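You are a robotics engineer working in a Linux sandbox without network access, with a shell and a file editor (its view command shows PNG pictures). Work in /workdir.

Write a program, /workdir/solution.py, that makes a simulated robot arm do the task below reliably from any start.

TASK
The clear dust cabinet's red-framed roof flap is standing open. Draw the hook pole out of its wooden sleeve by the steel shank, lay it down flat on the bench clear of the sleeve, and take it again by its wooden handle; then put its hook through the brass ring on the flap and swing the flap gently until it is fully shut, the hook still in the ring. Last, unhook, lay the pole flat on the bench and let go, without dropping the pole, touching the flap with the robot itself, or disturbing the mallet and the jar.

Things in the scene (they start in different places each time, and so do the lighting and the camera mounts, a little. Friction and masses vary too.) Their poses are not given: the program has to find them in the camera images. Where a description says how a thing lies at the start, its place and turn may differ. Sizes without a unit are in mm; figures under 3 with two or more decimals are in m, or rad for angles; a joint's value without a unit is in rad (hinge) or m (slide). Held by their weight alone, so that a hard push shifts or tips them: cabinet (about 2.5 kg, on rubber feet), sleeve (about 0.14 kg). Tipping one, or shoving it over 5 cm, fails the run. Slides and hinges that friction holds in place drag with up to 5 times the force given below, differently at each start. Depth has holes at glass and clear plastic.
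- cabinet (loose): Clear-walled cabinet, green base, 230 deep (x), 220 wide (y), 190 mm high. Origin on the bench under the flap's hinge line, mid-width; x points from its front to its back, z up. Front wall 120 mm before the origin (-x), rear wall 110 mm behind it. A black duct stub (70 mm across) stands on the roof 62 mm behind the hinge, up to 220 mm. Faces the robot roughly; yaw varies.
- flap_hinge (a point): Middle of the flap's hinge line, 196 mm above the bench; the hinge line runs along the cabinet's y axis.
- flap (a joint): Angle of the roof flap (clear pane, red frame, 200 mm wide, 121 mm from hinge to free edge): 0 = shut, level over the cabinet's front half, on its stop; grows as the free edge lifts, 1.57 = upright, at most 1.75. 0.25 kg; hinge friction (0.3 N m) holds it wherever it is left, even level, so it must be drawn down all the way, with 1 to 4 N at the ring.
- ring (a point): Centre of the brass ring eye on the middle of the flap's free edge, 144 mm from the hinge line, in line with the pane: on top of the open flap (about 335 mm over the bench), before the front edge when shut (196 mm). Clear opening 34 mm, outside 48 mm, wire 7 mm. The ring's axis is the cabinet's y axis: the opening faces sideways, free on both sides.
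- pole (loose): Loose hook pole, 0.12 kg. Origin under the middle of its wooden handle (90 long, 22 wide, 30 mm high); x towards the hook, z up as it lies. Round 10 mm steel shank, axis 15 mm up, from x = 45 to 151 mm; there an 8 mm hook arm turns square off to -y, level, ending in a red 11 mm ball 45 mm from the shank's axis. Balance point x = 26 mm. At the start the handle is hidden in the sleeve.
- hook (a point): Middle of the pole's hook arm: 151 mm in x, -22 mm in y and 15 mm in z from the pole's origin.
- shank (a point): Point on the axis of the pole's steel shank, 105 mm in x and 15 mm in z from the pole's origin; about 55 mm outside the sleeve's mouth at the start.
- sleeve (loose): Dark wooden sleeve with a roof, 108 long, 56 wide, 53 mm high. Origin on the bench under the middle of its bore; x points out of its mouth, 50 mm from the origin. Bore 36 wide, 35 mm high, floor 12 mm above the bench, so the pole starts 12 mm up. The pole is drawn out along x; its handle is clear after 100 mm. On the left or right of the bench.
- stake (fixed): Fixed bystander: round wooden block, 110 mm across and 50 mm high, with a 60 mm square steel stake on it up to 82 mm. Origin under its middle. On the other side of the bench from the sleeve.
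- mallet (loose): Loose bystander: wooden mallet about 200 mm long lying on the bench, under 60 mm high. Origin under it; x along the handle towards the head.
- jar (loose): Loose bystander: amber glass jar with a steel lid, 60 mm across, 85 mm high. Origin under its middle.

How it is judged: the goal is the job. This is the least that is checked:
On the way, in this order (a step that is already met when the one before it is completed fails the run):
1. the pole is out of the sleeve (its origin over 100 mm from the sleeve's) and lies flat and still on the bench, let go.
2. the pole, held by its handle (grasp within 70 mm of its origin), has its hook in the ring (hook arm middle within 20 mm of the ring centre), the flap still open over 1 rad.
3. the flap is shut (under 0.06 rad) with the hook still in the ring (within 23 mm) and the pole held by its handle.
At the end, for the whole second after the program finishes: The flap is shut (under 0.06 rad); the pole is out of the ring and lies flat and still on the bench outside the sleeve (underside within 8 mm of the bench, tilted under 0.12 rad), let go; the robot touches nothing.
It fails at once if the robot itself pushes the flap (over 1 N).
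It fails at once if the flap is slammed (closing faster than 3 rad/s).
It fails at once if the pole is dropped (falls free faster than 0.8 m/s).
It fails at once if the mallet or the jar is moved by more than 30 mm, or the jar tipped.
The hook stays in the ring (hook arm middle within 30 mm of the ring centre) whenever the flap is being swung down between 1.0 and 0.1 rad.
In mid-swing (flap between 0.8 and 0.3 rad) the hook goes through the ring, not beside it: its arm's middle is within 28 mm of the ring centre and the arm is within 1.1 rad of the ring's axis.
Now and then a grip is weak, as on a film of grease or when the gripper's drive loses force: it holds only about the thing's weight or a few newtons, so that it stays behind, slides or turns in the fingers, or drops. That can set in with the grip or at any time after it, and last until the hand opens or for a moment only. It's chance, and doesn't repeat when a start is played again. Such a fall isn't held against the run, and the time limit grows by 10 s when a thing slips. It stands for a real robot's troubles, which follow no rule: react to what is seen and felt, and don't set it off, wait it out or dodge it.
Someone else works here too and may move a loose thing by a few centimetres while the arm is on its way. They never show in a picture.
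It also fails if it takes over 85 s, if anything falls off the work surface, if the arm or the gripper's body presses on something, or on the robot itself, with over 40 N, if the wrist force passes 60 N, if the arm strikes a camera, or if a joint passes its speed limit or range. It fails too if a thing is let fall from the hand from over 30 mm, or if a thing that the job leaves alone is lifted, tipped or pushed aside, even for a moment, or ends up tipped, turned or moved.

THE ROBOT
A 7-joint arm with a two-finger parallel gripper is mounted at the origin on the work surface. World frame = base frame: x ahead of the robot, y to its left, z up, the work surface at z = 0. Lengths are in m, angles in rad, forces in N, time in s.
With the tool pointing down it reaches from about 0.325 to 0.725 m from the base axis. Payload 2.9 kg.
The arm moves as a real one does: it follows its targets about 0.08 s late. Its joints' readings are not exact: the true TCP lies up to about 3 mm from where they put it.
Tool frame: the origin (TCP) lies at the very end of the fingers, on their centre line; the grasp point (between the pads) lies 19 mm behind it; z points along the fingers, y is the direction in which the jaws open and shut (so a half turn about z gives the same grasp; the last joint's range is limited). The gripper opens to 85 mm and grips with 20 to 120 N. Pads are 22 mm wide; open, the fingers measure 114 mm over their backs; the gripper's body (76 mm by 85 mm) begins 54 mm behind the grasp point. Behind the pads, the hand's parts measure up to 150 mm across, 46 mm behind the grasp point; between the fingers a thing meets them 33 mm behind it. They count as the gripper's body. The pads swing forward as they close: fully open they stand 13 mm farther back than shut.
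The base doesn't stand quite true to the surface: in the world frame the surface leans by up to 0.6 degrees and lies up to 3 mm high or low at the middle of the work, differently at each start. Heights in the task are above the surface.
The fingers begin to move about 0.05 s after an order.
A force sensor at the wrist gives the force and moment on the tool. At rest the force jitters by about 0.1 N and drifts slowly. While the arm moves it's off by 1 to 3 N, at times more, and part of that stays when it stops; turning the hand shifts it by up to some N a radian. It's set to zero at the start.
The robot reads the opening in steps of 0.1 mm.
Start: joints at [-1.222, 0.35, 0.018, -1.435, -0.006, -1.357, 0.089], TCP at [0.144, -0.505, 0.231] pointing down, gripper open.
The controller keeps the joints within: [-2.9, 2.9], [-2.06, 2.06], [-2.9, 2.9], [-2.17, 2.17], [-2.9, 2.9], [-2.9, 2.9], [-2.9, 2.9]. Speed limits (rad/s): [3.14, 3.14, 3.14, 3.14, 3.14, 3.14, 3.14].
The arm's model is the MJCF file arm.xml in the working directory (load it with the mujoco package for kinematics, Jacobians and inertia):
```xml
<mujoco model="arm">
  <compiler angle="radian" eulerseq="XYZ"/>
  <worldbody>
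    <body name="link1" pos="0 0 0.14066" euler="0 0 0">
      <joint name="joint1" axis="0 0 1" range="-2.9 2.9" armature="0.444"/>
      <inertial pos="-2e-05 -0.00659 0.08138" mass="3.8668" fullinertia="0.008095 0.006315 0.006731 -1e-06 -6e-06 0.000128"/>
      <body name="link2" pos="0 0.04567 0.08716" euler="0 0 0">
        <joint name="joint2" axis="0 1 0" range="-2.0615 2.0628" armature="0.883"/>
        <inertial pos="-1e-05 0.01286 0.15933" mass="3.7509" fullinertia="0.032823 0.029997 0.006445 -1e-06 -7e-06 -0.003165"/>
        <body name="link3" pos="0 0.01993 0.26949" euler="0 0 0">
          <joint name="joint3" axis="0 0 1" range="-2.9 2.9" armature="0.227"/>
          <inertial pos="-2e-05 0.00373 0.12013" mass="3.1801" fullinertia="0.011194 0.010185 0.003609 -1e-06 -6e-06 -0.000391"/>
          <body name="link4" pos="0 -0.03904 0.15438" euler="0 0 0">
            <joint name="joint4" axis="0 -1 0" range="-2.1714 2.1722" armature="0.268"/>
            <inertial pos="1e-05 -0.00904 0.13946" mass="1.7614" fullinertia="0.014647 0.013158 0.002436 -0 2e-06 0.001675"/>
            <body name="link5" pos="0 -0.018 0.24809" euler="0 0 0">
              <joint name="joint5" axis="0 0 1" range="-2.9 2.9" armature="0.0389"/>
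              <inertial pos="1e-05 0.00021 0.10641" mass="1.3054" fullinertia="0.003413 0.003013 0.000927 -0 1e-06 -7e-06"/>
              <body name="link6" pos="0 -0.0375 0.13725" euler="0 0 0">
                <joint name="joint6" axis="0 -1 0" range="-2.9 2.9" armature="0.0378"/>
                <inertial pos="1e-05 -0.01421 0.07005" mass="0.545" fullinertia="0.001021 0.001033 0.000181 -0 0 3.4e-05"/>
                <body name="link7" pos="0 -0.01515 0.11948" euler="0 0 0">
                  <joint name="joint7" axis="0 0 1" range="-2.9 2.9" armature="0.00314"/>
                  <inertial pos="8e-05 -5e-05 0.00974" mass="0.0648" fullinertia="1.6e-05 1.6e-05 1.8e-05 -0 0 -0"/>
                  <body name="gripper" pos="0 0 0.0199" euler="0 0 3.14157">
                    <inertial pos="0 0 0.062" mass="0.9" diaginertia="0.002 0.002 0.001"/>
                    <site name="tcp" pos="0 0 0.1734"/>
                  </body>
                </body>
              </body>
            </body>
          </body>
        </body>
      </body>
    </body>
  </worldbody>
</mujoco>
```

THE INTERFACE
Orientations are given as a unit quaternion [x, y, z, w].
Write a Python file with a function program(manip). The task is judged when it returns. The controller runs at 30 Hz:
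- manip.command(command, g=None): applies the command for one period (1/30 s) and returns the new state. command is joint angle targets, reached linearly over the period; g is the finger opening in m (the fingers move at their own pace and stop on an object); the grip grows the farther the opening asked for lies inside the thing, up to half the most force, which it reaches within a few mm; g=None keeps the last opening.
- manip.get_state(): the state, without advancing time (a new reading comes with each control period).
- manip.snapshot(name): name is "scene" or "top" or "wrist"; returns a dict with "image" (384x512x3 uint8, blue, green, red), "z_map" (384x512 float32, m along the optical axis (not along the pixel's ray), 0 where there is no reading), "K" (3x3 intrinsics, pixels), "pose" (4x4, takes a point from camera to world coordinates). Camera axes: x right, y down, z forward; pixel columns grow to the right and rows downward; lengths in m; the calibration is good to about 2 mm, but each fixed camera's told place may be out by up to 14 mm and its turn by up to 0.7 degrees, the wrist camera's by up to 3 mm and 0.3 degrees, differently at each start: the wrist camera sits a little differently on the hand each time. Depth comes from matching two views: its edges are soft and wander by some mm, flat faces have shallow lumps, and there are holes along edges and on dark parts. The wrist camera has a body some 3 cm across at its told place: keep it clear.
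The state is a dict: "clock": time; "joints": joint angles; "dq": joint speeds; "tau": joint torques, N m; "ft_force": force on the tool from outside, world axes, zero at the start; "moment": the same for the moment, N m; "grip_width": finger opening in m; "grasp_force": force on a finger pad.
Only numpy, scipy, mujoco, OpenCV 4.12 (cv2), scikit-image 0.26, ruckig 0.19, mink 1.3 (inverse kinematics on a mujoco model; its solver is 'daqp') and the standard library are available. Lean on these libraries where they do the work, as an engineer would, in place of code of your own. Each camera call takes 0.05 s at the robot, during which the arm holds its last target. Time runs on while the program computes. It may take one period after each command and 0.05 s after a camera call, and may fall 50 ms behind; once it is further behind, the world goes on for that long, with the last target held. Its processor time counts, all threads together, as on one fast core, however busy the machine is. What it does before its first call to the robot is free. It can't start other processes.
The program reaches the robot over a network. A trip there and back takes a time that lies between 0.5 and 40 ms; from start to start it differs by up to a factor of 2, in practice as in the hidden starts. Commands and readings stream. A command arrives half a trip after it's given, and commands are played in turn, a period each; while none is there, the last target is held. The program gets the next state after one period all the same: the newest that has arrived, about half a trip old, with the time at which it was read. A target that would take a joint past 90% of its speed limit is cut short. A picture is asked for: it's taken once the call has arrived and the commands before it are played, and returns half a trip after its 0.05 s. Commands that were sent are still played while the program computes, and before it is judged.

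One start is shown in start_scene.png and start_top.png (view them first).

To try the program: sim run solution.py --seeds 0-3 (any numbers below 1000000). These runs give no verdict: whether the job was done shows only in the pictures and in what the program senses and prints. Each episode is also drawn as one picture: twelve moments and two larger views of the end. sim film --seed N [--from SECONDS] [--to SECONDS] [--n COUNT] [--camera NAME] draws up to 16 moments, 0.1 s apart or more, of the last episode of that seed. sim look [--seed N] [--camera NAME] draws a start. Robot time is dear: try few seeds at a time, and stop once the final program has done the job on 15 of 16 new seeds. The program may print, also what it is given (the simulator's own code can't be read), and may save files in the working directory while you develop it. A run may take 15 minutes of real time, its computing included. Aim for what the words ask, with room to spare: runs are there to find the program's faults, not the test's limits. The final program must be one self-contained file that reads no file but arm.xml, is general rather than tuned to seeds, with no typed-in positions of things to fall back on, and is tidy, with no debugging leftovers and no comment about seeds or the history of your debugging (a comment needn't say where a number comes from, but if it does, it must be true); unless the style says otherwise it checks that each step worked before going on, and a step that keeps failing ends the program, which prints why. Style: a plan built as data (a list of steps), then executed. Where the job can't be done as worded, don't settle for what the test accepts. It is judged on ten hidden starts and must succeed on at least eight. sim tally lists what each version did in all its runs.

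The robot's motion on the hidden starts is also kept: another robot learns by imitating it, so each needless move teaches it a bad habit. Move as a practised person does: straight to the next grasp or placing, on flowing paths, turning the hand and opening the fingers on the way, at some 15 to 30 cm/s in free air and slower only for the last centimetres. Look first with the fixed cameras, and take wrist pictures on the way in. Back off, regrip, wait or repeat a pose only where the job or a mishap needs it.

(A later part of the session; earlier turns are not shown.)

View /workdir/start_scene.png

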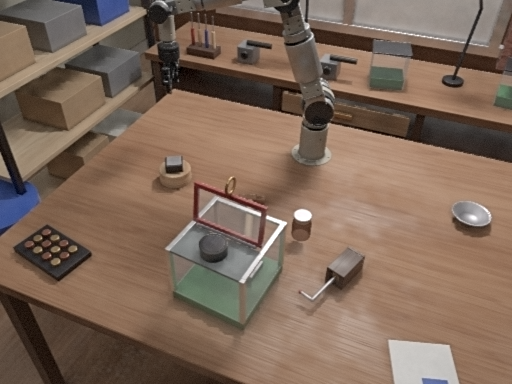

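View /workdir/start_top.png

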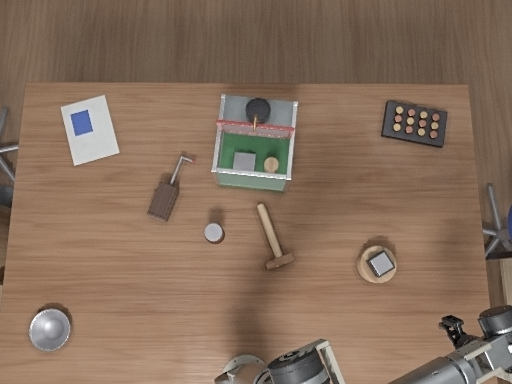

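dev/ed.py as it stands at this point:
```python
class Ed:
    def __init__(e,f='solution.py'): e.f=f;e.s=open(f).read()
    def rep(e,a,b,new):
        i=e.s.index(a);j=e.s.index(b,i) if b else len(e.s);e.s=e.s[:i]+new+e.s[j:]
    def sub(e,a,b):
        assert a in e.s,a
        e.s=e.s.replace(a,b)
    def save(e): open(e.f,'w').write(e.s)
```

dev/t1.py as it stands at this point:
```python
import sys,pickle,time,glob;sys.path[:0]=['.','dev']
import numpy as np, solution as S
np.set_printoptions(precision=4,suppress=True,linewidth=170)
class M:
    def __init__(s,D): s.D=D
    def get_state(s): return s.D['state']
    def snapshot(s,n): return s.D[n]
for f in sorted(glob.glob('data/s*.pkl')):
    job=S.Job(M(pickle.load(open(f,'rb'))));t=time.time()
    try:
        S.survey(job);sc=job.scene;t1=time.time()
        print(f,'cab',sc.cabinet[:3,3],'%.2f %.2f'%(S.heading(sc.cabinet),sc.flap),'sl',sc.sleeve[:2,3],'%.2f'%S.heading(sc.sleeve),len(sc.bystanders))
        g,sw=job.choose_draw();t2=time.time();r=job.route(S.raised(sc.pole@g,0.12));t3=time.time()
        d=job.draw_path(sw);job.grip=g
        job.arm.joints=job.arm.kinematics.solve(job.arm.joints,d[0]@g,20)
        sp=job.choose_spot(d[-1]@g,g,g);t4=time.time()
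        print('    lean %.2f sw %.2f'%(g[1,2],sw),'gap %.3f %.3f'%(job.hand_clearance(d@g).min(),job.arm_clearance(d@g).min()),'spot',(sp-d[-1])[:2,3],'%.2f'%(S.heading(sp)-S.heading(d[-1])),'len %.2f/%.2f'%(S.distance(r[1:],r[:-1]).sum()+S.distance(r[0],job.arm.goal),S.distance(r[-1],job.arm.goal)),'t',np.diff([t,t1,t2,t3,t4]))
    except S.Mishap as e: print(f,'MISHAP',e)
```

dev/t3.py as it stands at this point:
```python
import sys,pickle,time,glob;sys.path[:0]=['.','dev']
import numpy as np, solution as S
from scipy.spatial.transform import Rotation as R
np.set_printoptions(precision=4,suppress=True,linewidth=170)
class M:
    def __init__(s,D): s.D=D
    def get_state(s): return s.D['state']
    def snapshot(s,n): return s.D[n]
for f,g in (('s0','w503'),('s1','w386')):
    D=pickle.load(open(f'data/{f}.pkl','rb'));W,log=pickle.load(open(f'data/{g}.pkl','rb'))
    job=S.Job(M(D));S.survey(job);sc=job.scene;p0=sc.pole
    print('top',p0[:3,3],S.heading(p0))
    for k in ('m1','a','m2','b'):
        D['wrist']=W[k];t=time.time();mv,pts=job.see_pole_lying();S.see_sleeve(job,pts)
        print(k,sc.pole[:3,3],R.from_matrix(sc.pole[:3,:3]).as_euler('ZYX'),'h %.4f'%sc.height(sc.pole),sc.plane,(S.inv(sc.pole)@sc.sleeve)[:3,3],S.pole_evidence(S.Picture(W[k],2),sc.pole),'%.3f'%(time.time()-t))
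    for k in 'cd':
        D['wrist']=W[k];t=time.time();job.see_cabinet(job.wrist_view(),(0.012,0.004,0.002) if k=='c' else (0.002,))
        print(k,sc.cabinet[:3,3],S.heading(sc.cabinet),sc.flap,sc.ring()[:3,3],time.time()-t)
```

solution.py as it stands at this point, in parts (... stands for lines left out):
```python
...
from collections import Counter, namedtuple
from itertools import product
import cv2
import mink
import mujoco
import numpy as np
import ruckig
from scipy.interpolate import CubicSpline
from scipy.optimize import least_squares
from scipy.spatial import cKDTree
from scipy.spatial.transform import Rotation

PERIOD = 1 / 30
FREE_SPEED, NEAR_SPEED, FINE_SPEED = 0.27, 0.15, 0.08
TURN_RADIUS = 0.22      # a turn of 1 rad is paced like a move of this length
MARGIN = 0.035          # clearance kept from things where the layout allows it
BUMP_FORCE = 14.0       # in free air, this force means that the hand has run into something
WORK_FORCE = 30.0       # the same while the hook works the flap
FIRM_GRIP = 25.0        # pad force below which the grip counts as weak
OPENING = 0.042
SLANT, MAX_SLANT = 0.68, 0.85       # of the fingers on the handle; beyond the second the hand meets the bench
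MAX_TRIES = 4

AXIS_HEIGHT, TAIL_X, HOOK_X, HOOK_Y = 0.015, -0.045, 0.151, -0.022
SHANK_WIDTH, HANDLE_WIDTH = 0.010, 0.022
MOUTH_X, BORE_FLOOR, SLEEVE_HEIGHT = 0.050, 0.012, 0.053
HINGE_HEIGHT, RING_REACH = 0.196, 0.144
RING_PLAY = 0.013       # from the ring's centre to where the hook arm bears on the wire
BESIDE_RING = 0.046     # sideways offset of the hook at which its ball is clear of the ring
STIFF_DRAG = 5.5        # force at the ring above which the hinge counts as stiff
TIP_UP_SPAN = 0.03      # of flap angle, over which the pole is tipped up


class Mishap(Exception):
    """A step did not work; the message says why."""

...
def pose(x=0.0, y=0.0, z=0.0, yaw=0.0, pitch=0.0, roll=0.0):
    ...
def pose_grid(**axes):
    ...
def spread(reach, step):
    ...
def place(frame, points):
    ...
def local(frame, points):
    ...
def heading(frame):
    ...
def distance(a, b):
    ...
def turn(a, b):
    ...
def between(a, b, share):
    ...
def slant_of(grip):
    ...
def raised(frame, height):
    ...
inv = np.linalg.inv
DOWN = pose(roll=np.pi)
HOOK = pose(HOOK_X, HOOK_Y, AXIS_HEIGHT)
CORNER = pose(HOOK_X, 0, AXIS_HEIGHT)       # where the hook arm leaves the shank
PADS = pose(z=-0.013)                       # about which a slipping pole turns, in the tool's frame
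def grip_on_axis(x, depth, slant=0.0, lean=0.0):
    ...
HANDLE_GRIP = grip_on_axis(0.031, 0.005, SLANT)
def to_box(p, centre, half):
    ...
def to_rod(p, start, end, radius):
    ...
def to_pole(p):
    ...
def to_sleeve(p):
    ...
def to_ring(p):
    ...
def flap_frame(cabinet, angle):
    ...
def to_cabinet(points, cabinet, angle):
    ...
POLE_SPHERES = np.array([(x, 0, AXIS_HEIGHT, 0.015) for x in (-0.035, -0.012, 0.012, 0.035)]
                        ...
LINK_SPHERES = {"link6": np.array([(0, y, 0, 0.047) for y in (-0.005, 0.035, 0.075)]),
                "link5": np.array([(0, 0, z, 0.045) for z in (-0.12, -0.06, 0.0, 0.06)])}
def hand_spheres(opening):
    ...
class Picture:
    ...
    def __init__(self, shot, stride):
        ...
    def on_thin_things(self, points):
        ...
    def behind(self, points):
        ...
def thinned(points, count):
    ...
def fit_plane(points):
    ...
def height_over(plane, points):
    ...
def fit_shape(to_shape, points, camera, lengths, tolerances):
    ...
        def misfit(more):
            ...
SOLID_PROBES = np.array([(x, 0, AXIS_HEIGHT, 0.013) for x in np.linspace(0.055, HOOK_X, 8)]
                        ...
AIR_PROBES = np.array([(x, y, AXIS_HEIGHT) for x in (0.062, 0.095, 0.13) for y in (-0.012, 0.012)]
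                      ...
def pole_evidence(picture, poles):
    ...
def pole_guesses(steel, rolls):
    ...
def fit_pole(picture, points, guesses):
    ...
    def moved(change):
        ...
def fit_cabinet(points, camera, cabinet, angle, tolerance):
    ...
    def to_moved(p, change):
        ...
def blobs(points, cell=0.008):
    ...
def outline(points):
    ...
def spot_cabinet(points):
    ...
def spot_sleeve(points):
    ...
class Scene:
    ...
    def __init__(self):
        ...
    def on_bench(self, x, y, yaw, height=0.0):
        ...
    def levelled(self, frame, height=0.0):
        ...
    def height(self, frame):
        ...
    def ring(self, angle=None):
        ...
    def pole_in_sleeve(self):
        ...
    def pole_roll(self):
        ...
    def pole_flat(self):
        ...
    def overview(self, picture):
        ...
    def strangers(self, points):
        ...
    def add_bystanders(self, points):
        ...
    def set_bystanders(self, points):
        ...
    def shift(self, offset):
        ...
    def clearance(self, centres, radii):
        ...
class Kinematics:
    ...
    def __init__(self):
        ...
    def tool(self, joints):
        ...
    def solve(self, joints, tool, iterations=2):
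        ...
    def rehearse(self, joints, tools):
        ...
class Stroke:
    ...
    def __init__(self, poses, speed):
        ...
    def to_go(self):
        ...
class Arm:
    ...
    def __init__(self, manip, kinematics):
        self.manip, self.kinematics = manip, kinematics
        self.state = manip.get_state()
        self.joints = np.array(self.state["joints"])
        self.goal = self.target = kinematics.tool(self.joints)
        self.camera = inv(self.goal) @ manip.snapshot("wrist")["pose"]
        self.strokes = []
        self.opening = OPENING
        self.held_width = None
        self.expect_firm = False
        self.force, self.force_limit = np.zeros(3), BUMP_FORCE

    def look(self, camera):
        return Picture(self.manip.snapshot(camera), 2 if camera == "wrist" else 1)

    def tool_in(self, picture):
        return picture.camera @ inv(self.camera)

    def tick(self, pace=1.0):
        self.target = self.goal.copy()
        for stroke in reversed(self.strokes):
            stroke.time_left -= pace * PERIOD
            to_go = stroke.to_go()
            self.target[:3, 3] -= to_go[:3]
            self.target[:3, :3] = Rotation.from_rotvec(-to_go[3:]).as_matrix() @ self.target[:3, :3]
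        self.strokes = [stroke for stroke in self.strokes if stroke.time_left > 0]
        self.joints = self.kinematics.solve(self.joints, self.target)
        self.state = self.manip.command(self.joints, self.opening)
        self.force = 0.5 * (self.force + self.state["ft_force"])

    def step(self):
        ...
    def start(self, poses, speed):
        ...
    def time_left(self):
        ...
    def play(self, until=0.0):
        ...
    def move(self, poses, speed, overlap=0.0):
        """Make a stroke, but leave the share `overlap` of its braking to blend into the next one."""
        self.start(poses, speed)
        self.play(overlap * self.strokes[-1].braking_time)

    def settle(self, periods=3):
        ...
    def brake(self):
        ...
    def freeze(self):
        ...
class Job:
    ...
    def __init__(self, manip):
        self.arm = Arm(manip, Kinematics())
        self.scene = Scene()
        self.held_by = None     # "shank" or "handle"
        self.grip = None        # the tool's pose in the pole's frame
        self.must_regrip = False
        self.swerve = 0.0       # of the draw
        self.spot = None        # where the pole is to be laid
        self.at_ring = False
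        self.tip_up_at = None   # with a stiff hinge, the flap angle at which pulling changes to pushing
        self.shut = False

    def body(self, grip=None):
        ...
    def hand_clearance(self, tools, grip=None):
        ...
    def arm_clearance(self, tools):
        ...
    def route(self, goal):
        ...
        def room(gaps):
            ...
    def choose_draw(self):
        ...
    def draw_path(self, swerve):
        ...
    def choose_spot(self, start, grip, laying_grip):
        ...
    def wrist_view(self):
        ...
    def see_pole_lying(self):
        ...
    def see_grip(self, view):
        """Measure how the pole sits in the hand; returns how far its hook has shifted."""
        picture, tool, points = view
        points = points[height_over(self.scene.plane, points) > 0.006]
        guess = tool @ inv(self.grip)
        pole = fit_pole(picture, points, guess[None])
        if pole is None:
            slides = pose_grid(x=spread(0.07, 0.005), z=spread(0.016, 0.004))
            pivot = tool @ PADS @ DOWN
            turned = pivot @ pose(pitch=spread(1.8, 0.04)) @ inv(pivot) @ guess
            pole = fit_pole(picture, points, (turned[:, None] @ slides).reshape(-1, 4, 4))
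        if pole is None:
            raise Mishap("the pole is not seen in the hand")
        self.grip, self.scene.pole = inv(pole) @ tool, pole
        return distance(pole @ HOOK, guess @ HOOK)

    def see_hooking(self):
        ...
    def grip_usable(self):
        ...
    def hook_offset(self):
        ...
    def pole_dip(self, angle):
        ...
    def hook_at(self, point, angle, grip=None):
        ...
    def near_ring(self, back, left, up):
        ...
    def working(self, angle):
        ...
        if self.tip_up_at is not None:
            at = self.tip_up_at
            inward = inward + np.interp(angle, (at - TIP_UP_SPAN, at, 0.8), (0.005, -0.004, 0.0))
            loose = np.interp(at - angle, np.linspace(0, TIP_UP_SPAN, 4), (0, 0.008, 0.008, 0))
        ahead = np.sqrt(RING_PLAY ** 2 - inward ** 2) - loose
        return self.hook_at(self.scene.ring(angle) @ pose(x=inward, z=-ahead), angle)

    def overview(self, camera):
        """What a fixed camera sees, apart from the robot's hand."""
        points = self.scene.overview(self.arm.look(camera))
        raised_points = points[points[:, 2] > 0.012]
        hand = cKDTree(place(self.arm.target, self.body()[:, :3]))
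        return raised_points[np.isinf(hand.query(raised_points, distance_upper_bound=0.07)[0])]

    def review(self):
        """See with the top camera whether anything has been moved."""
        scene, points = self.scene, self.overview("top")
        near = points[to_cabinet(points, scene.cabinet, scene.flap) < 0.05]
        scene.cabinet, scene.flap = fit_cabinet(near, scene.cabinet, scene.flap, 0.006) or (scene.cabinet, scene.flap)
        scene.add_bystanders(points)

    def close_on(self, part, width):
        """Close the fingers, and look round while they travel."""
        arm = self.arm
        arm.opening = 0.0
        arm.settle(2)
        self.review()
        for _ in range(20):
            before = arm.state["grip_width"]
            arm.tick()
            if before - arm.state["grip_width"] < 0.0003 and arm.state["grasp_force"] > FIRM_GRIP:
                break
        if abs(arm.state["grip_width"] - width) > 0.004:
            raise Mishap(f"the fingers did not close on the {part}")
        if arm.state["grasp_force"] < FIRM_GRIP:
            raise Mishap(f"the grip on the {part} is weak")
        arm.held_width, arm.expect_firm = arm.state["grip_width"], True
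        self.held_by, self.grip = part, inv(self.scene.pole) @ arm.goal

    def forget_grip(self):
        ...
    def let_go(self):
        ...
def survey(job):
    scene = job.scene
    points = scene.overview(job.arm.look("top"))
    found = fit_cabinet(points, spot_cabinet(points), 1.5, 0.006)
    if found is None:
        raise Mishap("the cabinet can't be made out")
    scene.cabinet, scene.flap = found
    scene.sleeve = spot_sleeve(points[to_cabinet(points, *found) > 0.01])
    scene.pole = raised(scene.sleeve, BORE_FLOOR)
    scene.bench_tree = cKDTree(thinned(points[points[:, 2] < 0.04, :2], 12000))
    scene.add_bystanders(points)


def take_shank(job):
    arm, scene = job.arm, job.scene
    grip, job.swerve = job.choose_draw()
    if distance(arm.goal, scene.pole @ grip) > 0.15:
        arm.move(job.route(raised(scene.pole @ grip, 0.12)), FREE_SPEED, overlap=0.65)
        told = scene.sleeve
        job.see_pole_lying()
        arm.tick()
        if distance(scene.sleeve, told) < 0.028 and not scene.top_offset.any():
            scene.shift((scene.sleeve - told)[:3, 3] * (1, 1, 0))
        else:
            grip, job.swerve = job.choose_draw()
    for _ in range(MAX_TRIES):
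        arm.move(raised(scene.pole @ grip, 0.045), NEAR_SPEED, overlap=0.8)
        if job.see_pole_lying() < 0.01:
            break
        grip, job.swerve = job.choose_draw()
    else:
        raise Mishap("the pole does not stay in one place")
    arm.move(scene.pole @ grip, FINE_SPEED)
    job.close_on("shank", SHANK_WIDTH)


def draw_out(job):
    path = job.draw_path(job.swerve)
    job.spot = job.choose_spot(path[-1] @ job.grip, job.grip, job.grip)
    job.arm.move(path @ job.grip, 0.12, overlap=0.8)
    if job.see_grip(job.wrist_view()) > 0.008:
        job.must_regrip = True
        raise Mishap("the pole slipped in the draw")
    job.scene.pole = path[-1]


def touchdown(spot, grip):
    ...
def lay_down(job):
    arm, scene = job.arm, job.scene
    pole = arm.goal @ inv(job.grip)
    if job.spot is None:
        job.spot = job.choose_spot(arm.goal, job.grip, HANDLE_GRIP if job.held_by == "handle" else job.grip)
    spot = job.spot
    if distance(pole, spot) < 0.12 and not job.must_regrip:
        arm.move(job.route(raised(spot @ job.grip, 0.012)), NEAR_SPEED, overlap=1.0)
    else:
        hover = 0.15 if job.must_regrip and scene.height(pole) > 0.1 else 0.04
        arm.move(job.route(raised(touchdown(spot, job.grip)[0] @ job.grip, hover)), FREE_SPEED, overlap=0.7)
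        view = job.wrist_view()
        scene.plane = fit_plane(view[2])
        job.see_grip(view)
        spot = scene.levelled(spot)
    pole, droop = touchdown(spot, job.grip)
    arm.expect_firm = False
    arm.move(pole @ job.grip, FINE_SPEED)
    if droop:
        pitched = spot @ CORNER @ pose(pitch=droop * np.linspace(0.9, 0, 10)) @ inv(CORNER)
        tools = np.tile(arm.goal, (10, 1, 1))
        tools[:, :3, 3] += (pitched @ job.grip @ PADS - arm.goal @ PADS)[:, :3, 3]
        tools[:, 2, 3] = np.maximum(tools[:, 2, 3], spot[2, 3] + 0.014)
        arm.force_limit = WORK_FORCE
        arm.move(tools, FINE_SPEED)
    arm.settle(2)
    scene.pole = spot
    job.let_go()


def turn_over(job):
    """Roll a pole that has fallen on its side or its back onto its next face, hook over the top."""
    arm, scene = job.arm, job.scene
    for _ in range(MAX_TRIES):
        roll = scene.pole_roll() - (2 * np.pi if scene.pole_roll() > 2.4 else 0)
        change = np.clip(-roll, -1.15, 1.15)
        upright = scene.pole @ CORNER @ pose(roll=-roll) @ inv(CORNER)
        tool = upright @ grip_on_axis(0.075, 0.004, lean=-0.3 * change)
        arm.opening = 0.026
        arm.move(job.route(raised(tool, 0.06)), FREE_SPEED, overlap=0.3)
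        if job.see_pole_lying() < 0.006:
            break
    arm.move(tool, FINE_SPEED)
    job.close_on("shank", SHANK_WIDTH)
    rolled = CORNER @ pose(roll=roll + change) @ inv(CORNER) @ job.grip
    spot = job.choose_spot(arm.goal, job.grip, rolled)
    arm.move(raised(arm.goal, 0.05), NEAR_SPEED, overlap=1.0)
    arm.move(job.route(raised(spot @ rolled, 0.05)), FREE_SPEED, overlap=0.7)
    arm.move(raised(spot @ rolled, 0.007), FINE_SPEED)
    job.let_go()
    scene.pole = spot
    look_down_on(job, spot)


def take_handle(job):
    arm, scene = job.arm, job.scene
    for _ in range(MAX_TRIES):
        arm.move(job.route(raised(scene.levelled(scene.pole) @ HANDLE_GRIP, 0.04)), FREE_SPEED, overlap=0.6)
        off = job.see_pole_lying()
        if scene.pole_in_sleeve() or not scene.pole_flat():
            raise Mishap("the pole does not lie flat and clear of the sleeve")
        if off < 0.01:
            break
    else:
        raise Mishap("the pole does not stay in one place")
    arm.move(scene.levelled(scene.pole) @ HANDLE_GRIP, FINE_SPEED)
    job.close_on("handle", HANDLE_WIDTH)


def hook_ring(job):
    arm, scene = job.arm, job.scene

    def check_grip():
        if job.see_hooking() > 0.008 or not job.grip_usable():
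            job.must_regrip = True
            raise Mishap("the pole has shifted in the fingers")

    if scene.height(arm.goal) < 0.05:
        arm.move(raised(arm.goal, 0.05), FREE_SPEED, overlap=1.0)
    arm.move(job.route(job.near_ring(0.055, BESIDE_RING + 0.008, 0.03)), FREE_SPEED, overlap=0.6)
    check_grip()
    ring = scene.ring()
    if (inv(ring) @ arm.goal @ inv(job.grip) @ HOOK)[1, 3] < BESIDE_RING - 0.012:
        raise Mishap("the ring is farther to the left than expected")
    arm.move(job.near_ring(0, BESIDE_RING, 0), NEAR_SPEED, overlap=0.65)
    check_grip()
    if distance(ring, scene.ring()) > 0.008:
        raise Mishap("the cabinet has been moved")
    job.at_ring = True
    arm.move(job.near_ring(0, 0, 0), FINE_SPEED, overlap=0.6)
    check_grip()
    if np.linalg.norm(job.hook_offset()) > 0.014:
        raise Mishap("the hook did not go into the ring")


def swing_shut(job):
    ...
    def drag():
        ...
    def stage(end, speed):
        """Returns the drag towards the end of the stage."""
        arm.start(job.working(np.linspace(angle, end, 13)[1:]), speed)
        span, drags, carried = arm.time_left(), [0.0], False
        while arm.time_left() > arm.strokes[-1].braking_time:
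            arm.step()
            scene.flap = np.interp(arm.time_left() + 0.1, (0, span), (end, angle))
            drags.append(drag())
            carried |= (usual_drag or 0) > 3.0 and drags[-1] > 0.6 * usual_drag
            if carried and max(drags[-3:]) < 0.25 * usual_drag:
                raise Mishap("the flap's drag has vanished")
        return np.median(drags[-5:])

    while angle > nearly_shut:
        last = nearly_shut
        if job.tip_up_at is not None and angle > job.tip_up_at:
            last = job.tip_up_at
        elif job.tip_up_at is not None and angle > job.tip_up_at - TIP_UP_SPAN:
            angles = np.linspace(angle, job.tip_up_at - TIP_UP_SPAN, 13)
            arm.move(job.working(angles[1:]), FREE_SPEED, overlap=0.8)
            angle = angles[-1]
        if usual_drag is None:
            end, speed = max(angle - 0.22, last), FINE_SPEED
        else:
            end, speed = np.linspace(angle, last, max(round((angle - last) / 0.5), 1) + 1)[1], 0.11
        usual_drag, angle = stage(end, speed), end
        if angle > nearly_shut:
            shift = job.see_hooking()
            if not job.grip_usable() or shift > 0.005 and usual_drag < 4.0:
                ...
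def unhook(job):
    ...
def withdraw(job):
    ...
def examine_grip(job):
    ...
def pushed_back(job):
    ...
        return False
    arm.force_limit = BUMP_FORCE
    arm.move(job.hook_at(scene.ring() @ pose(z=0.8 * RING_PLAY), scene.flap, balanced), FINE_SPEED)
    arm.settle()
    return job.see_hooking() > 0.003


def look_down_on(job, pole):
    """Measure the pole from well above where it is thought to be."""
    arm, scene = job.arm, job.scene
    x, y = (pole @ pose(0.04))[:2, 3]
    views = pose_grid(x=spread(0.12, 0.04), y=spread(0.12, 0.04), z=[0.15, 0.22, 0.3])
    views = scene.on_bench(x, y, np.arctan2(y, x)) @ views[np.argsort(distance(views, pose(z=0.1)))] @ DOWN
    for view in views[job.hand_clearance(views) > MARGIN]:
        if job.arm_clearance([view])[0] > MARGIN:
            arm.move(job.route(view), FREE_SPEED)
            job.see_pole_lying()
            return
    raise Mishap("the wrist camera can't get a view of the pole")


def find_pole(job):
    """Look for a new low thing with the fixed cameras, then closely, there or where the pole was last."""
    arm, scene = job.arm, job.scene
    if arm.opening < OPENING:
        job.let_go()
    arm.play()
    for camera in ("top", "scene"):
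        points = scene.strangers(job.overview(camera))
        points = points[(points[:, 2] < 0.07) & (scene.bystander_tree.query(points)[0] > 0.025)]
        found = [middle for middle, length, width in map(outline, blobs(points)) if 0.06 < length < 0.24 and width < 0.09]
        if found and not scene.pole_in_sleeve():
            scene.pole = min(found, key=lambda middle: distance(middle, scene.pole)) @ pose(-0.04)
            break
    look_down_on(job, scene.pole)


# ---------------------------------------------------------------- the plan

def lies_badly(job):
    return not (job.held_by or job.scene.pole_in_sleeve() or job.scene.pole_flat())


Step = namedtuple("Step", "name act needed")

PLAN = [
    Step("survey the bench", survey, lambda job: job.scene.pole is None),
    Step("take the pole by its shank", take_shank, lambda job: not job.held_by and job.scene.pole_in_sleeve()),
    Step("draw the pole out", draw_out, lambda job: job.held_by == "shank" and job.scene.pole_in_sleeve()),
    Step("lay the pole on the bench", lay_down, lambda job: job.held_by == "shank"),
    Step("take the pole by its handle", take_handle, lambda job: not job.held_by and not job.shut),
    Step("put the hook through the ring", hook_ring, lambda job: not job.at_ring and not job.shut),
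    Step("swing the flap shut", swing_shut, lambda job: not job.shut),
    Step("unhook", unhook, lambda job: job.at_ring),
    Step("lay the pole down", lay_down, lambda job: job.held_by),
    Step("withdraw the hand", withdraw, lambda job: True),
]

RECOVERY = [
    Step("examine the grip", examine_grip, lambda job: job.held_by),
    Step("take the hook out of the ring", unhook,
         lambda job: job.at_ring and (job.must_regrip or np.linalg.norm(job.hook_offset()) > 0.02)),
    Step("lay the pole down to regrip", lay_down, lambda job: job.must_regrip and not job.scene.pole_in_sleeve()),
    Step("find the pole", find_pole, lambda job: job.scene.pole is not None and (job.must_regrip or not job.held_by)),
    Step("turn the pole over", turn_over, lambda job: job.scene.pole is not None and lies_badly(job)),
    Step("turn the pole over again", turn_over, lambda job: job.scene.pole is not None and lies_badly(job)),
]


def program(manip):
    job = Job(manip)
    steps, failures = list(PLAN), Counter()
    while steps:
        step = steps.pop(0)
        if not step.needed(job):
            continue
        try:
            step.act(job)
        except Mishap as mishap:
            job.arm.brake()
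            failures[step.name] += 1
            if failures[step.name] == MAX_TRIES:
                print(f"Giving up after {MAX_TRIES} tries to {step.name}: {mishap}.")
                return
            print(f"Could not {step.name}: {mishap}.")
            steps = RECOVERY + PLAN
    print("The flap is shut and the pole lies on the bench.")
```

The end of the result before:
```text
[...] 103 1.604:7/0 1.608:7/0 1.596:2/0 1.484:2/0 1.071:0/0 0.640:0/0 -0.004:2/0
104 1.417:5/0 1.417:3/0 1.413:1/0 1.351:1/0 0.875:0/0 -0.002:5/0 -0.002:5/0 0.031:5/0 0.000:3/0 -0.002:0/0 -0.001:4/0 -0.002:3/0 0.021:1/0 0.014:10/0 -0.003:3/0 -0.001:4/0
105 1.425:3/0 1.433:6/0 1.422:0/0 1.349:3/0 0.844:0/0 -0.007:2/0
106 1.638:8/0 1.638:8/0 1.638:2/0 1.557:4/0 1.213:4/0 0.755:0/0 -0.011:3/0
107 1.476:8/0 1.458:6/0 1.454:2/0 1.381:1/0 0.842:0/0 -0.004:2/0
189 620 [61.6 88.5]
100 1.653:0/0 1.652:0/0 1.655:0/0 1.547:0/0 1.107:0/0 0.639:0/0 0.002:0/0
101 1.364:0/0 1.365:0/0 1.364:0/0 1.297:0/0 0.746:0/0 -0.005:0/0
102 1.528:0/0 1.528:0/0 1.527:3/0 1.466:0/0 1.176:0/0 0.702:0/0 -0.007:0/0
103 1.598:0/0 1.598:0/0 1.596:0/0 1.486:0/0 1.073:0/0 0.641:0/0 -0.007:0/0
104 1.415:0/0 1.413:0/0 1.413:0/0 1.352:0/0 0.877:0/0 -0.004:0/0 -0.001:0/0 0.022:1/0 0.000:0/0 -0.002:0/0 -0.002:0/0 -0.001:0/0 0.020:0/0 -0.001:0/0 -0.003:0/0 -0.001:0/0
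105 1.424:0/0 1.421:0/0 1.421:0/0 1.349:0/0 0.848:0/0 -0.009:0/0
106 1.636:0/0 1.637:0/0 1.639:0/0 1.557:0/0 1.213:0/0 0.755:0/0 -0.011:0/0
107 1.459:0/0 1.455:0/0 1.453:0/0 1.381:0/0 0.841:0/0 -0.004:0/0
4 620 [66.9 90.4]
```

```bash
cd /workdir; python - <<'E'
import sys;sys.path.insert(0,'dev')
from ed import Ed
e=Ed()
e.rep('    def overview(self, camera','    def close_on','''    def overview(self, camera):
        """What a fixed camera sees above the bench, apart from the robot's hand, and the camera's pose."""
        picture = self.arm.look(camera)
        points = self.scene.overview(picture)
        points = points[points[:, 2] > 0.012]
        hand = cKDTree(place(self.arm.target, self.body()[:, :3]))
        return points[np.isinf(hand.query(points, distance_upper_bound=0.07)[0])], picture.camera

    def review(self):
        """See with the top camera whether anything has been moved."""
        scene, (points, camera) = self.scene, self.overview("top")
        near = points[to_cabinet(points, scene.cabinet, scene.flap) < 0.05]
        scene.cabinet, scene.flap = (fit_cabinet(near, camera, scene.cabinet, scene.flap, 0.007)
                                     or (scene.cabinet, scene.flap))
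        scene.add_bystanders(points)

''')
e.sub('''    points = scene.overview(job.arm.look("top"))
    found = fit_cabinet(points, spot_cabinet(points), 1.5, 0.006)''','''    picture = job.arm.look("top")
    points = scene.overview(picture)
    found = fit_cabinet(points, picture.camera, spot_cabinet(points), 1.5, 0.007)''')
e.sub('scene.strangers(job.overview(camera))','scene.strangers(job.overview(camera)[0])')
e.sub('''        return Picture(self.manip.snapshot(camera), 2 if camera == "wrist" else 1)''','''        """Take a picture. The target is held meanwhile, so a stroke under way is played a little ahead."""
        if self.strokes:
            self.tick(pace=1.8)
        picture = Picture(self.manip.snapshot(camera), 2 if camera == "wrist" else 1)
        if self.strokes:
            self.tick(pace=1.5)
        return picture''')
e.rep("    if distance(arm.goal, scene.pole @ grip) > 0.15:","    else:\n        raise Mishap(\"the pole does not stay","""    if distance(arm.goal, scene.pole @ grip) > 0.15:
        arm.move(job.route(raised(scene.pole @ grip, 0.135)), FREE_SPEED, overlap=1.0)
        arm.move(raised(scene.pole @ grip, 0.075), NEAR_SPEED, overlap=1.5)
        told = scene.sleeve
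        job.see_pole_lying()
        if distance(scene.sleeve, told) < 0.028 and not scene.top_offset.any():
            scene.shift((scene.sleeve - told)[:3, 3] * (1, 1, 0))
        else:
            grip, job.swerve = job.choose_draw()
    for _ in range(MAX_TRIES):
        arm.move(raised(scene.pole @ grip, 0.038), NEAR_SPEED, overlap=1.3)
        if job.see_pole_lying() < 0.01:
            break
        grip, job.swerve = job.choose_draw()
""")
e.sub('job.arm.move(path @ job.grip, 0.12, overlap=0.8)','job.arm.move(path @ job.grip, 0.13, overlap=1.2)')
e.sub('job.route(raised(spot @ job.grip, 0.012)), NEAR_SPEED, overlap=1.0','job.route(raised(spot @ job.grip, 0.012)), FREE_SPEED, overlap=0.9')
e.sub('job.grip, hover)), FREE_SPEED, overlap=0.7','job.grip, hover)), FREE_SPEED, overlap=1.0')
e.sub('HANDLE_GRIP, 0.04)), FREE_SPEED, overlap=0.6','HANDLE_GRIP, 0.04)), FREE_SPEED, overlap=0.9')
e.sub('BESIDE_RING + 0.008, 0.03)), FREE_SPEED, overlap=0.6','BESIDE_RING + 0.008, 0.03)), FREE_SPEED, overlap=1.1')
e.sub('job.near_ring(0, BESIDE_RING, 0), NEAR_SPEED, overlap=0.65','job.near_ring(0, BESIDE_RING, 0), NEAR_SPEED, overlap=1.2')
e.sub('job.near_ring(0, 0, 0), FINE_SPEED, overlap=0.6','job.near_ring(0, 0, 0), FINE_SPEED, overlap=0.9')
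e.sub('while arm.time_left() > arm.strokes[-1].braking_time:','while arm.time_left() > arm.strokes[-1].braking_time + 0.1:')
e.sub("STIFF_DRAG = 5.5 ","STIFF_DRAG = 7.2 ")
e.sub('''        """Make a stroke, but leave the share `overlap` of its braking to blend into the next one."""''','''        """Make a stroke, but return `overlap` braking times before its end, to blend into the next one."""''')
e.save()
t=Ed('dev/t1.py');t.sub("glob.glob('data/s*.pkl')","glob.glob('data/s*.pkl')");t.save()
E
python dev/t1.py | grep -E "cab|MIS"; python dev/mock.py plain 50-65 q; for s in 1 6 27; do python dev/mock.py slip2 $s | sed -n '/put the hook/,$p' | head -40; done
```

```text
data/s0.pkl cab [0.7391 0.0553 0.0003] 0.25 1.57 sl [0.5081 0.3063] -0.36 1419
data/s1.pkl cab [ 0.6099  0.0956 -0.0003] 0.22 1.38 sl [ 0.3943 -0.3642] -0.04 1425
data/s11.pkl cab [ 0.6254 -0.0316  0.0003] 0.24 1.21 sl [0.3907 0.2251] -0.30 1365
data/s14.pkl cab [ 0.6564  0.0734 -0.0014] 0.39 1.49 sl [ 0.53   -0.2474] 0.52 1449
data/s17.pkl cab [ 0.6651 -0.0068  0.0013] 0.12 1.37 sl [ 0.3505 -0.2055] 0.28 1485
data/s2.pkl cab [ 0.6883 -0.0268  0.002 ] -0.39 1.48 sl [ 0.4489 -0.2971] 0.22 1372
data/s23.pkl cab [0.6537 0.0139 0.0002] -0.00 1.48 sl [ 0.5059 -0.2331] 0.40 1408
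data/s24.pkl cab [ 0.634   0.0713 -0.0008] 0.11 1.46 sl [0.3439 0.2945] -0.19 1416
data/s3.pkl cab [ 0.6543  0.0104 -0.0001] 0.29 1.34 sl [0.3923 0.203 ] 0.13 1394
data/s4.pkl cab [ 0.7288 -0.0364 -0.0002] -0.49 1.49 sl [0.3574 0.4222] 0.37 1412
data/s5.pkl cab [ 0.7165 -0.0776  0.0007] -0.32 1.30 sl [0.4745 0.1955] -0.41 1379
data/s6.pkl cab [ 0.7142 -0.0149 -0.0005] 0.31 1.64 sl [ 0.3628 -0.3714] 0.29 1397
data/s7.pkl cab [ 0.699  -0.0583 -0.    ] -0.00 1.34 sl [ 0.4309 -0.3623] -0.34 1376
16 of 16
9.61 put the hook through the ring
  11.41 grip at [34.5 -2.6 11.4] rpy deg [ -0.  -39.2   0.8] shift 1.7
  11.44 cab [666.7  82.5   0.5] yaw -0.376 flap 1.470 hook [ 27.2 110.5 -53.1] F [-1.2  1.  -1. ]
  11.90 grip at [33.9 -2.2 11.6] rpy deg [  0.4 -39.2   0.3] shift 0.8
  11.93 cab [667.1  82.8   0.5] yaw -0.373 flap 1.474 hook [-21.3  53.3 -31.2] F [-0.3  0.2 -1. ]
Could not put the hook through the ring: the grip went weak.
12.53 examine the grip
  12.53 grip at [58.9 -0.9 34.2] rpy deg [ -2.2 -40.5  -2.9] shift 35.1
  12.63 cab [668.1  82.    0.7] yaw -0.378 flap 1.464 hook [ 21.9  17.4 -27.3] F [0.3 0.5 0. ]
12.63 take the hook out of the ring
Could not take the hook out of the ring: the pole slipped out of the fingers.
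12.83 examine the grip
12.83 find the pole
Could not find the pole: the pole is not where it was last seen.
15.31 find the pole
Could not find the pole: the pole is not where it was last seen.
15.66 find the pole
Could not find the pole: the pole is not where it was last seen.
16.74 find the pole
Giving up after 4 tries to find the pole: the pole is not where it was last seen.
KEY 42194

1 FAIL end stage 1 flat False pole [0.6 0.1 0.2] t=18.0 peak=2 drag=2.2 mu=0.69 flap=1.468 tilt=0.000 ['fast'] [2, 'drive', 0.9, 2.8, 99.0] 
      Could not put the hook through the ring: the grip went weak.
      Could not take the hook out of the ring: the pole slipped out of the fingers.
      Could not find the pole: the pole is not where it was last seen.
      Could not find the pole: the pole is not where it was last seen.
      Could not find the pole: the pole is not where it was last seen.
7.51 put the hook through the ring
  10.71 grip at [33.9  0.5 10.8] rpy deg [  0.3 -39.1  -0.2] shift 0.4
  10.74 cab [707.7  49.5  -0. ] yaw -0.475 flap 1.360 hook [-66.2 -14.7 -20.7] F [-0.8  0.2  0.3]
  11.23 grip at [33.9  0.3 10.7] rpy deg [  0.7 -39.2   0.3] shift 0.6
  11.27 cab [708.3  50.8   0.3] yaw -0.468 flap 1.356 hook [-26.2  51.3 -27.7] F [ 0.6 -0.3 -0.7]
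  11.99 grip at [33.6 -0.2 10.7] rpy deg [  0.3 -39.1   0.4] shift 0.4
  12.03 cab [708.4  50.4   0.2] yaw -0.472 flap 1.359 hook [ 0.4 10.8 -0.5] F [1.  0.6 0.8]
12.03 swing the flap shut
  12.65 grip at [33.7  0.1 10.7] rpy deg [  0.5 -39.1   0.3] shift 0.2
  12.69 cab [708.5  49.9   0.1] yaw -0.469 flap 1.304 hook [  5.4  -0.4 -12. ] F [ 3.2 -1.4  1.3]
Could not swing the flap shut: the grip went weak.
12.85 examine the grip
  12.85 grip at [28.   1.1 39.3] rpy deg [ -1.6 -19.5  -0.9] shift 15.5
  12.95 cab [708.8  50.1   0.1] yaw -0.473 flap 1.262 hook [  0.9   1.7 -12.9] F [0.  0.4 0.5]
Could not examine the grip: the pole slipped out of the fingers.
13.11 examine the grip
13.11 find the pole
Could not find the pole: the pole is not where it was last seen.
15.50 find the pole
Could not find the pole: the pole is not where it was last seen.
18.61 find the pole
Could not find the pole: the pole is not where it was last seen.
19.39 find the pole
Giving up after 4 tries to find the pole: the pole is not where it was last seen.
KEY 10517

6 FAIL end stage 2 flat False pole [0.6 0.1 0.2] t=20.3 peak=10 drag=4.5 mu=0.54 flap=1.262 tilt=0.000 ['fast'] [2, 'drive', 1.3, 5.2, 99.0] 
      Could not swing the flap shut: the grip went weak.
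      Could not examine the grip: the pole slipped out of the fingers.
      Could not find the pole: the pole is not where it was last seen.
      Could not find the pole: the pole is not where it was last seen.
      Could not find the pole: the pole is not where it was last seen.
9.88 put the hook through the ring
  11.77 grip at [35.  -0.8 13.1] rpy deg [ -0.1 -40.5  -0.1] shift 5.2
  11.81 cab [689.7 -32.4  -0.2] yaw -0.396 flap 1.430 hook [ 30.1 116.2 -49.9] F [-0.3 -0.4 -1.7]
  12.30 grip at [34.8 -1.3 13.7] rpy deg [  0.1 -40.6   0.3] shift 0.8
  12.33 cab [690.  -32.4  -0.2] yaw -0.397 flap 1.434 hook [-19.7  55.6 -30.7] F [-0.7 -1.8 -1.1]
  13.09 grip at [35.1 -1.  14.2] rpy deg [ -0.2 -41.    0.3] shift 1.5
  13.13 cab [690.3 -32.   -0.2] yaw -0.393 flap 1.432 hook [ 2.1  7.6 -0.8] F [-0.8  0.5 -1.4]
13.13 swing the flap shut
  13.75 grip at [27.4 -0.9 16.8] rpy deg [ -1.1 -34.3   0. ] shift 13.6
  13.79 cab [689.7 -32.2  -0.2] yaw -0.395 flap 1.436 hook [ -0.2   0.9 -13.5] F [ 2.6 -0.4 -0.1]
Could not swing the flap shut: the grip went weak.
14.59 examine the grip
14.59 find the pole
Could not find the pole: the pole is not where it was last seen.
16.81 find the pole
  17.76 pole [469.6  33.8   0.6] h -0.2 ypr [-171.6   -0.1   -0. ] moved 367.1
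17.76 take the pole by its handle
   route from [422.8  36.4 150.9] to [435.8  28.8  51.9] q [0.19, 0.19, -0.0, -1.86, 0.0, -1.09, 0.1] [0.45, 1.02, -0.57, -1.21, 0.36, -1.71, 2.86] [133.8] [-26.7] [ 87.1 -19. ]
Could not take the pole by its handle: there is no clear way for the arm.
17.76 find the pole
  18.58 pole [469.7  33.9   0.7] h -0.0 ypr [-171.4    0.    -0.1] moved 78.5
18.58 take the pole by its handle
   route from [365.5  22.2 150.9] to [435.9  28.7  51.8] q [0.18, 0.06, -0.0, -2.01, 0.0, -1.06, 0.12] [0.45, 1.02, -0.57, -1.22, 0.36, -1.71, 2.86] [58.] [-26.3] [133.  -18.7]
Could not take the pole by its handle: there is no clear way for the arm.
18.58 find the pole
  19.29 pole [470.2  34.3   0.7] h -0.1 ypr [-171.5   -0.1    0.3] moved 64.9
19.29 take the pole by its handle
   route from [385.7  34.9 150.8] to [436.4  29.3  51.9] q [0.2, 0.11, 0.0, -1.96, 0.0, -1.07, 0.11] [0.45, 1.02, -0.57, -1.21, 0.36, -1.71, 2.86] [84.3] [-26.8] [119.7 -19.1]
Could not take the pole by its handle: there is no clear way for the arm.
19.29 find the pole
  19.81 pole [469.8  34.    0.6] h -0.1 ypr [-171.5   -0.1   -0.2] moved 140.0
19.81 take the pole by its handle
   route from [378.4  26.9 150.8] to [436.1  29.   51.9] q [0.19, 0.09, -0.0, -1.98, 0.0, -1.07, 0.11] [0.45, 1.02, -0.57, -1.21, 0.36, -1.71, 2.86] [74.6] [-26.5] [122.6 -18.9]
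Giving up after 4 tries to take the pole by its handle: there is no clear way for the arm.
KEY 20576

27 FAIL end stage 2 flat True pole [ 0.5  0.  -0. ] t=20.5 peak=4 drag=2.2 mu=0.56 flap=1.424 tilt=0.000 ['fast'] [2, 'grease', 3.9, 0.0, 99.0] 
      Could not swing the flap shut: the grip went weak.
      Could not find the pole: the pole is not where it was last seen.
      Could not take the pole by its handle: there is no clear way for the arm.
```

```bash
cd /workdir; python - <<'E'
import sys;sys.path.insert(0,'dev')
from ed import Ed
e=Ed()
e.rep('def turn_over','def take_handle','')
e.sub('shift > 0.005 and usual_drag < 4.0','shift > 0.005 and usual_drag < 6.0')
e.sub('z=spread(0.016, 0.004))','z=spread(0.028, 0.004))')
e.rep('def look_down_on','def find_pole','''def look_down_on(job, pole, height):
    """Measure the pole from above where it is thought to be."""
    arm, scene = job.arm, job.scene
    x, y = (pole @ pose(0.04))[:2, 3]
    shifts = pose_grid(x=spread(0.16, 0.04), y=spread(0.16, 0.04), z=[0, 0.06, 0.12])
    shifts = shifts[np.argsort(distance(shifts, pose(-0.01)))]
    views = scene.on_bench(x, y, np.arctan2(y, x), height) @ shifts @ DOWN
    for view in views[job.hand_clearance(views) > MARGIN]:
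        if job.arm_clearance([view])[0] > MARGIN:
            arm.move(job.route(view), FREE_SPEED)
            job.see_pole_lying()
            return
    raise Mishap("the wrist camera can't get a view of the pole")


''')
e.rep('def find_pole','# ---------------------------------------------------------------- the plan','''def find_pole(job):
    """Look for a fallen pole with the fixed cameras, then closely, there or where it was last."""
    arm, scene = job.arm, job.scene
    if arm.opening < OPENING:
        job.let_go()
    if scene.height(scene.pole) < 0.05 and job.close_look_may_do:
        job.close_look_may_do = False
        look_down_on(job, scene.pole, 0.13)
    else:
        arm.play()
        for camera in ("top", "scene"):
            points = scene.strangers(job.overview(camera)[0])
            points = points[(points[:, 2] < 0.07) & (scene.bystander_tree.query(points)[0] > 0.025)]
            found = [middle for middle, length, width in map(outline, blobs(points))
                     if 0.06 < length < 0.24 and width < 0.09]
            if found and not scene.pole_in_sleeve():
                scene.pole = min(found, key=lambda middle: distance(middle, scene.pole)) @ pose(-0.04)
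                break
        look_down_on(job, scene.pole, 0.26)
    job.close_look_may_do = True


def put_right(job):
    """Carry a badly fallen pole to a free place by its shank, and roll it on towards lying flat."""
    arm, scene = job.arm, job.scene

    def choose_grasp():
        """The pole is rolled with its hook going over the top, by as much as the hand can lean."""
        roll = scene.pole_roll() - (2 * np.pi if scene.pole_roll() > 2.4 else 0)
        change = np.clip(-roll, -1.15, 1.15)
        upright = scene.pole @ CORNER @ pose(roll=-roll) @ inv(CORNER)
        for lean, x in product(-0.3 * change + np.array([0, 0.25, -0.25]), (0.07, 0.11)):
            tool = upright @ grip_on_axis(x, 0.004, lean=lean)
            tools = np.array([raised(tool, 0.07), tool])
            if min(job.hand_clearance(tools).min(), job.arm_clearance(tools).min()) > 0.008:
                return tool, roll + change
        raise Mishap("the pole has fallen where the hand can't get at it")

    for _ in range(3):
        arm.move(job.route(raised(choose_grasp()[0], 0.07)), FREE_SPEED, overlap=0.5)
        job.see_pole_lying()
        tool, roll = choose_grasp()
        arm.opening = 0.026
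        arm.move(raised(tool, 0.03), NEAR_SPEED, overlap=0.5)
        arm.move(tool, FINE_SPEED)
        job.close_on("shank", SHANK_WIDTH)
        rolled = CORNER @ pose(roll=roll) @ inv(CORNER) @ job.grip
        arm.move(raised(arm.goal, 0.06), NEAR_SPEED, overlap=1.0)
        scene.pole = job.choose_spot(arm.goal, job.grip, rolled)
        arm.move(job.route(raised(scene.pole @ rolled, 0.06)), FREE_SPEED, overlap=0.8)
        arm.move(raised(scene.pole @ rolled, 0.002 + min(0.012 * abs(roll), 0.006)), FINE_SPEED)
        job.let_go()
        look_down_on(job, scene.pole, 0.13)
        if not lies_badly(job):
            return
    raise Mishap("the pole will not lie flat")


def lies_badly(job):
    """Whether the pole lies loose but not flat, or so that its handle, if still needed, can't be taken."""
    scene = job.scene
    if scene.pole is None or job.held_by or scene.pole_in_sleeve():
        return False
    if not scene.pole_flat() or job.shut:
        return not scene.pole_flat()
    tools = np.array([raised(scene.pole @ HANDLE_GRIP, 0.04), scene.pole @ HANDLE_GRIP])
    return min(job.hand_clearance(tools).min(), job.arm_clearance(tools).min()) < 0.012


''')
e.rep('def lies_badly(job):\n    return not (job.held_by','Step = named','')
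e.rep('    Step("turn the pole over", ',']\n\n\ndef program','    Step("put the fallen pole right", put_right, lies_badly),\n')
e.sub("        self.shut = False\n","        self.shut = False\n        self.close_look_may_do = True\n")
e.sub('''    def tick(self, pace=1.0):
        self.target''','''    def tick(self, pace=1.0):
        """Send one command. The strokes are slowed if they would drive a joint too fast."""
        pace = min(pace, MAX_JOINT_SPEED / max(self.joint_speed, 0.1))
        self.target''')
e.sub('''        self.joints = self.kinematics.solve(self.joints, self.target)
''','''        joints = self.kinematics.solve(self.joints, self.target)
        self.joints, self.joint_speed = joints, np.abs(joints - self.joints).max() / (pace * PERIOD)
''')
e.sub("        self.strokes = []\n        self.opening","        self.strokes = []\n        self.joint_speed = 0.0\n        self.opening")
e.sub("TURN_RADIUS =","MAX_JOINT_SPEED = 2.0\nTURN_RADIUS =")
e.sub('''    for _ in range(MAX_TRIES):
        arm.move(job.route(raised(scene.levelled(scene.pole) @ HANDLE_GRIP, 0.04)), FREE_SPEED, overlap=0.9)
        off = job.see_pole_lying()
        if scene.pole_in_sleeve() or not scene.pole_flat():
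            raise Mishap("the pole does not lie flat and clear of the sleeve")''','''    for _ in range(MAX_TRIES):
        arm.move(job.route(raised(scene.levelled(scene.pole) @ HANDLE_GRIP, 0.04)), FREE_SPEED, overlap=0.9)
        off = job.see_pole_lying()
        if scene.pole_in_sleeve() or lies_badly(job):
            raise Mishap("the pole does not lie flat and free")''')
e.save()
E
cat > dev/t4.py <<'E'
import sys,pickle,time;sys.path[:0]=['.','dev']
import numpy as np, solution as S
np.set_printoptions(precision=4,suppress=True,linewidth=170)
class M:
    def __init__(s,D): s.D=D
    def get_state(s): return s.D['state']
    def snapshot(s,n): return s.D[n]
for f,g,ks in (('s0','w503',('m1','a','b','c','d')),('s1','w386',('m1','a','b'))):
    D=pickle.load(open(f'data/{f}.pkl','rb'));W,log=pickle.load(open(f'data/{g}.pkl','rb'))
    job=S.Job(M(D));S.survey(job);sc=job.scene;p0=sc.pole;r=np.random.default_rng(0)
    for k in ks:
        D['wrist']=W[k];out=[];t=time.time()
        for i in range(20):
            sc.pole=p0@S.pose(*r.uniform(-.05,.05,2),yaw=r.uniform(-.3,.3)) if i else p0
            try: job.see_pole_lying();out.append(np.r_[sc.pole[:2,3],sc.height(sc.pole),S.heading(sc.pole),sc.pole_roll()])
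            except S.Mishap: pass
        print(k,len(out),np.mean(out,0) if out else '',np.ptp(out,axis=0) if out else '','%.3f'%((time.time()-t)/20))
E
python dev/t4.py; python dev/mock.py slip2 0-63 q
```

```text
m1 20 [ 0.4967  0.3056  0.0121 -0.3782 -0.0124] [0.0006 0.0019 0.0003 0.0143 0.0159] 0.094
a 20 [ 0.4962  0.305   0.0118 -0.3687 -0.0016] [0.0013 0.0027 0.0004 0.0205 0.0263] 0.074
b 20 [ 0.4961  0.3044  0.0116 -0.3607  0.0015] [0.0034 0.0066 0.0052 0.043  0.1026] 0.081
c 20 [ 0.4955  0.3095  0.015  -0.3904 -0.0082] [0.0002 0.0009 0.0009 0.0052 0.0145] 0.070
d 20 [ 0.4953  0.3036  0.0126 -0.3475 -0.0017] [0.0042 0.0049 0.0004 0.0387 0.0752] 0.061
m1 20 [ 0.4008 -0.3831  0.0116 -0.0296 -0.008 ] [0.0007 0.0041 0.0009 0.0277 0.056 ] 0.064
a 20 [ 0.4015 -0.3833  0.0119 -0.0241 -0.0045] [0.0004 0.0009 0.0002 0.0077 0.0029] 0.065
b 20 [ 0.402  -0.3828  0.0117 -0.0311 -0.005 ] [0.     0.0007 0.0001 0.0065 0.0104] 0.085
3 FAIL end stage 2 flat False pole [ 0.6 -0.4  0. ] t=81.9 peak=10 drag=4.1 mu=0.61 flap=0.268 tilt=0.000 [] [2, 'drive', 1.3, 6.6, 99.0] 
      Could not swing the flap shut: the grip went weak.
      Could not examine the grip: the pole slipped out of the fingers.
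      Could not find the pole: the pole is not where it was last seen.
      Could not put the fallen pole right: the pole has fallen where the hand can't get at it.
      Could not find the pole: the pole is not where it was last seen.
6 FAIL end stage 2 flat False pole [0.6 0.1 0.2] t=16.8 peak=10 drag=4.5 mu=0.54 flap=1.271 tilt=0.000 [] [2, 'drive', 1.3, 5.2, 99.0] 
      Could not swing the flap shut: the grip went weak.
      Could not examine the grip: the pole slipped out of the fingers.
      Could not find the pole: the pole is not where it was last seen.
      Could not find the pole: the pole is not where it was last seen.
      Could not find the pole: the pole is not where it was last seen.
7 FAIL jar moved t=21.3 peak=6 drag=3.0 mu=0.59 flap=1.510 tilt=0.000 [] [2, 'drive', 1.2, 2.2, 99.0] 
      Could not put the hook through the ring: the grip went weak.
      Could not lay the pole down to regrip: the pole slipped out of the fingers.
      Could not find the pole: the pole is not where it was last seen.
      Could not find the pole: the pole is not where it was last seen.
      Could not find the pole: the pole is not where it was last seen.
14 FAIL end stage 2 flat False pole [ 0.6 -0.   0.2] t=16.7 peak=3 drag=2.6 mu=0.65 flap=1.484 tilt=0.000 [] [2, 'grease', 2.2, 2.1, 99.0] 
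      Could not swing the flap shut: the pole is slipping in the fingers.
      Could not examine the grip: the pole slipped out of the fingers.
      Could not find the pole: the pole is not where it was last seen.
      Could not find the pole: the pole is not where it was last seen.
      Could not find the pole: the pole is not where it was last seen.
19 FAIL end stage 3 flat False pole [0.5 0.1 0. ] t=21.8 peak=10 drag=3.9 mu=0.62 flap=0.047 tilt=0.000 [] [2, 'grease', 1.1, 7.2, 99.0] 
      Could not swing the flap shut: the grip went weak.
      Could not put the fallen pole right: the pole has fallen where the hand can't get at it.
      Could not find the pole: the pole is not where it was last seen.
      Could not find the pole: the pole is not where it was last seen.
      Could not find the pole: the pole is not where it was last seen.
27 FAIL end stage 3 flat False pole [ 0.5  0.3 -0. ] t=34.3 peak=12 drag=2.2 mu=0.56 flap=-0.001 tilt=0.000 [] [2, 'grease', 3.9, 0.0, 99.0] 
      Could not swing the flap shut: the pole is slipping in the fingers.
31 FAIL end stage 1 flat False pole [ 0.4 -0.5  0. ] t=65.6 peak=10 drag=2.7 mu=0.56 flap=1.339 tilt=0.000 [] [2, 'drive', 1.1, 2.8, 99.0] 
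      Could not put the hook through the ring: the grip went weak.
      Could not take the hook out of the ring: the pole slipped out of the fingers.
      Could not find the pole: the pole is not where it was last seen.
      Could not find the pole: the pole is not where it was last seen.
      Could not put the fallen pole right: the pole has fallen where the hand can't get at it.
34 FAIL end stage 2 flat False pole [ 0.6 -0.   0.2] t=16.8 peak=2 drag=4.4 mu=0.68 flap=1.522 tilt=0.000 [] [2, 'grease', 2.0, 0.0, 99.0] 
      Could not swing the flap shut: the pole is slipping in the fingers.
      Could not find the pole: the pole is not where it was last seen.
      Could not find the pole: the pole is not where it was last seen.
      Could not find the pole: the pole is not where it was last seen.
      Giving up after 4 tries to find the pole: the pole is not where it was last seen.
36 FAIL end stage 2 flat False pole [0.6 0.  0.2] t=17.0 peak=2 drag=2.0 mu=0.83 flap=1.361 tilt=0.000 [] [2, 'grease', 1.3, 3.5, 99.0] 
      Could not swing the flap shut: the pole is slipping in the fingers.
      Could not find the pole: the pole is not where it was last seen.
      Could not find the pole: the pole is not where it was last seen.
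      Could not find the pole: the pole is not where it was last seen.
      Giving up after 4 tries to find the pole: the pole is not where it was last seen.
41 FAIL end stage 2 flat False pole [0.6 0.1 0.2] t=18.1 peak=8 drag=3.4 mu=0.82 flap=1.047 tilt=0.000 [] [2, 'drive', 1.0, 6.2, 0.4] 
      Could not swing the flap shut: the flap's drag has vanished.
      Could not swing the flap shut: the grip went weak.
      Could not examine the grip: the pole slipped out of the fingers.
      Could not find the pole: the pole is not where it was last seen.
      Could not find the pole: the pole is not where it was last seen.
56 FAIL end stage 2 flat False pole [ 0.6 -0.1  0.2] t=21.7 peak=3 drag=4.4 mu=0.63 flap=1.673 tilt=0.000 [] [2, 'grease', 2.5, 2.8, 99.0] 
      Could not swing the flap shut: the pole is slipping in the fingers.
      Could not examine the grip: the pole slipped out of the fingers.
      Could not find the pole: the pole is not where it was last seen.
      Could not find the pole: the pole is not where it was last seen.
      Could not find the pole: the pole is not where it was last seen.
60 FAIL end stage 2 flat False pole [ 0.5 -0.1  0.2] t=18.3 peak=3 drag=3.4 mu=0.52 flap=1.518 tilt=0.000 [] [2, 'grease', 2.3, 0.0, 99.0] 
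      Could not swing the flap shut: the pole is slipping in the fingers.
      Could not examine the grip: the pole slipped out of the fingers.
      Could not find the pole: the pole is not where it was last seen.
      Could not find the pole: the pole is not where it was last seen.
      Could not find the pole: the pole is not where it was last seen.
52 of 64
```

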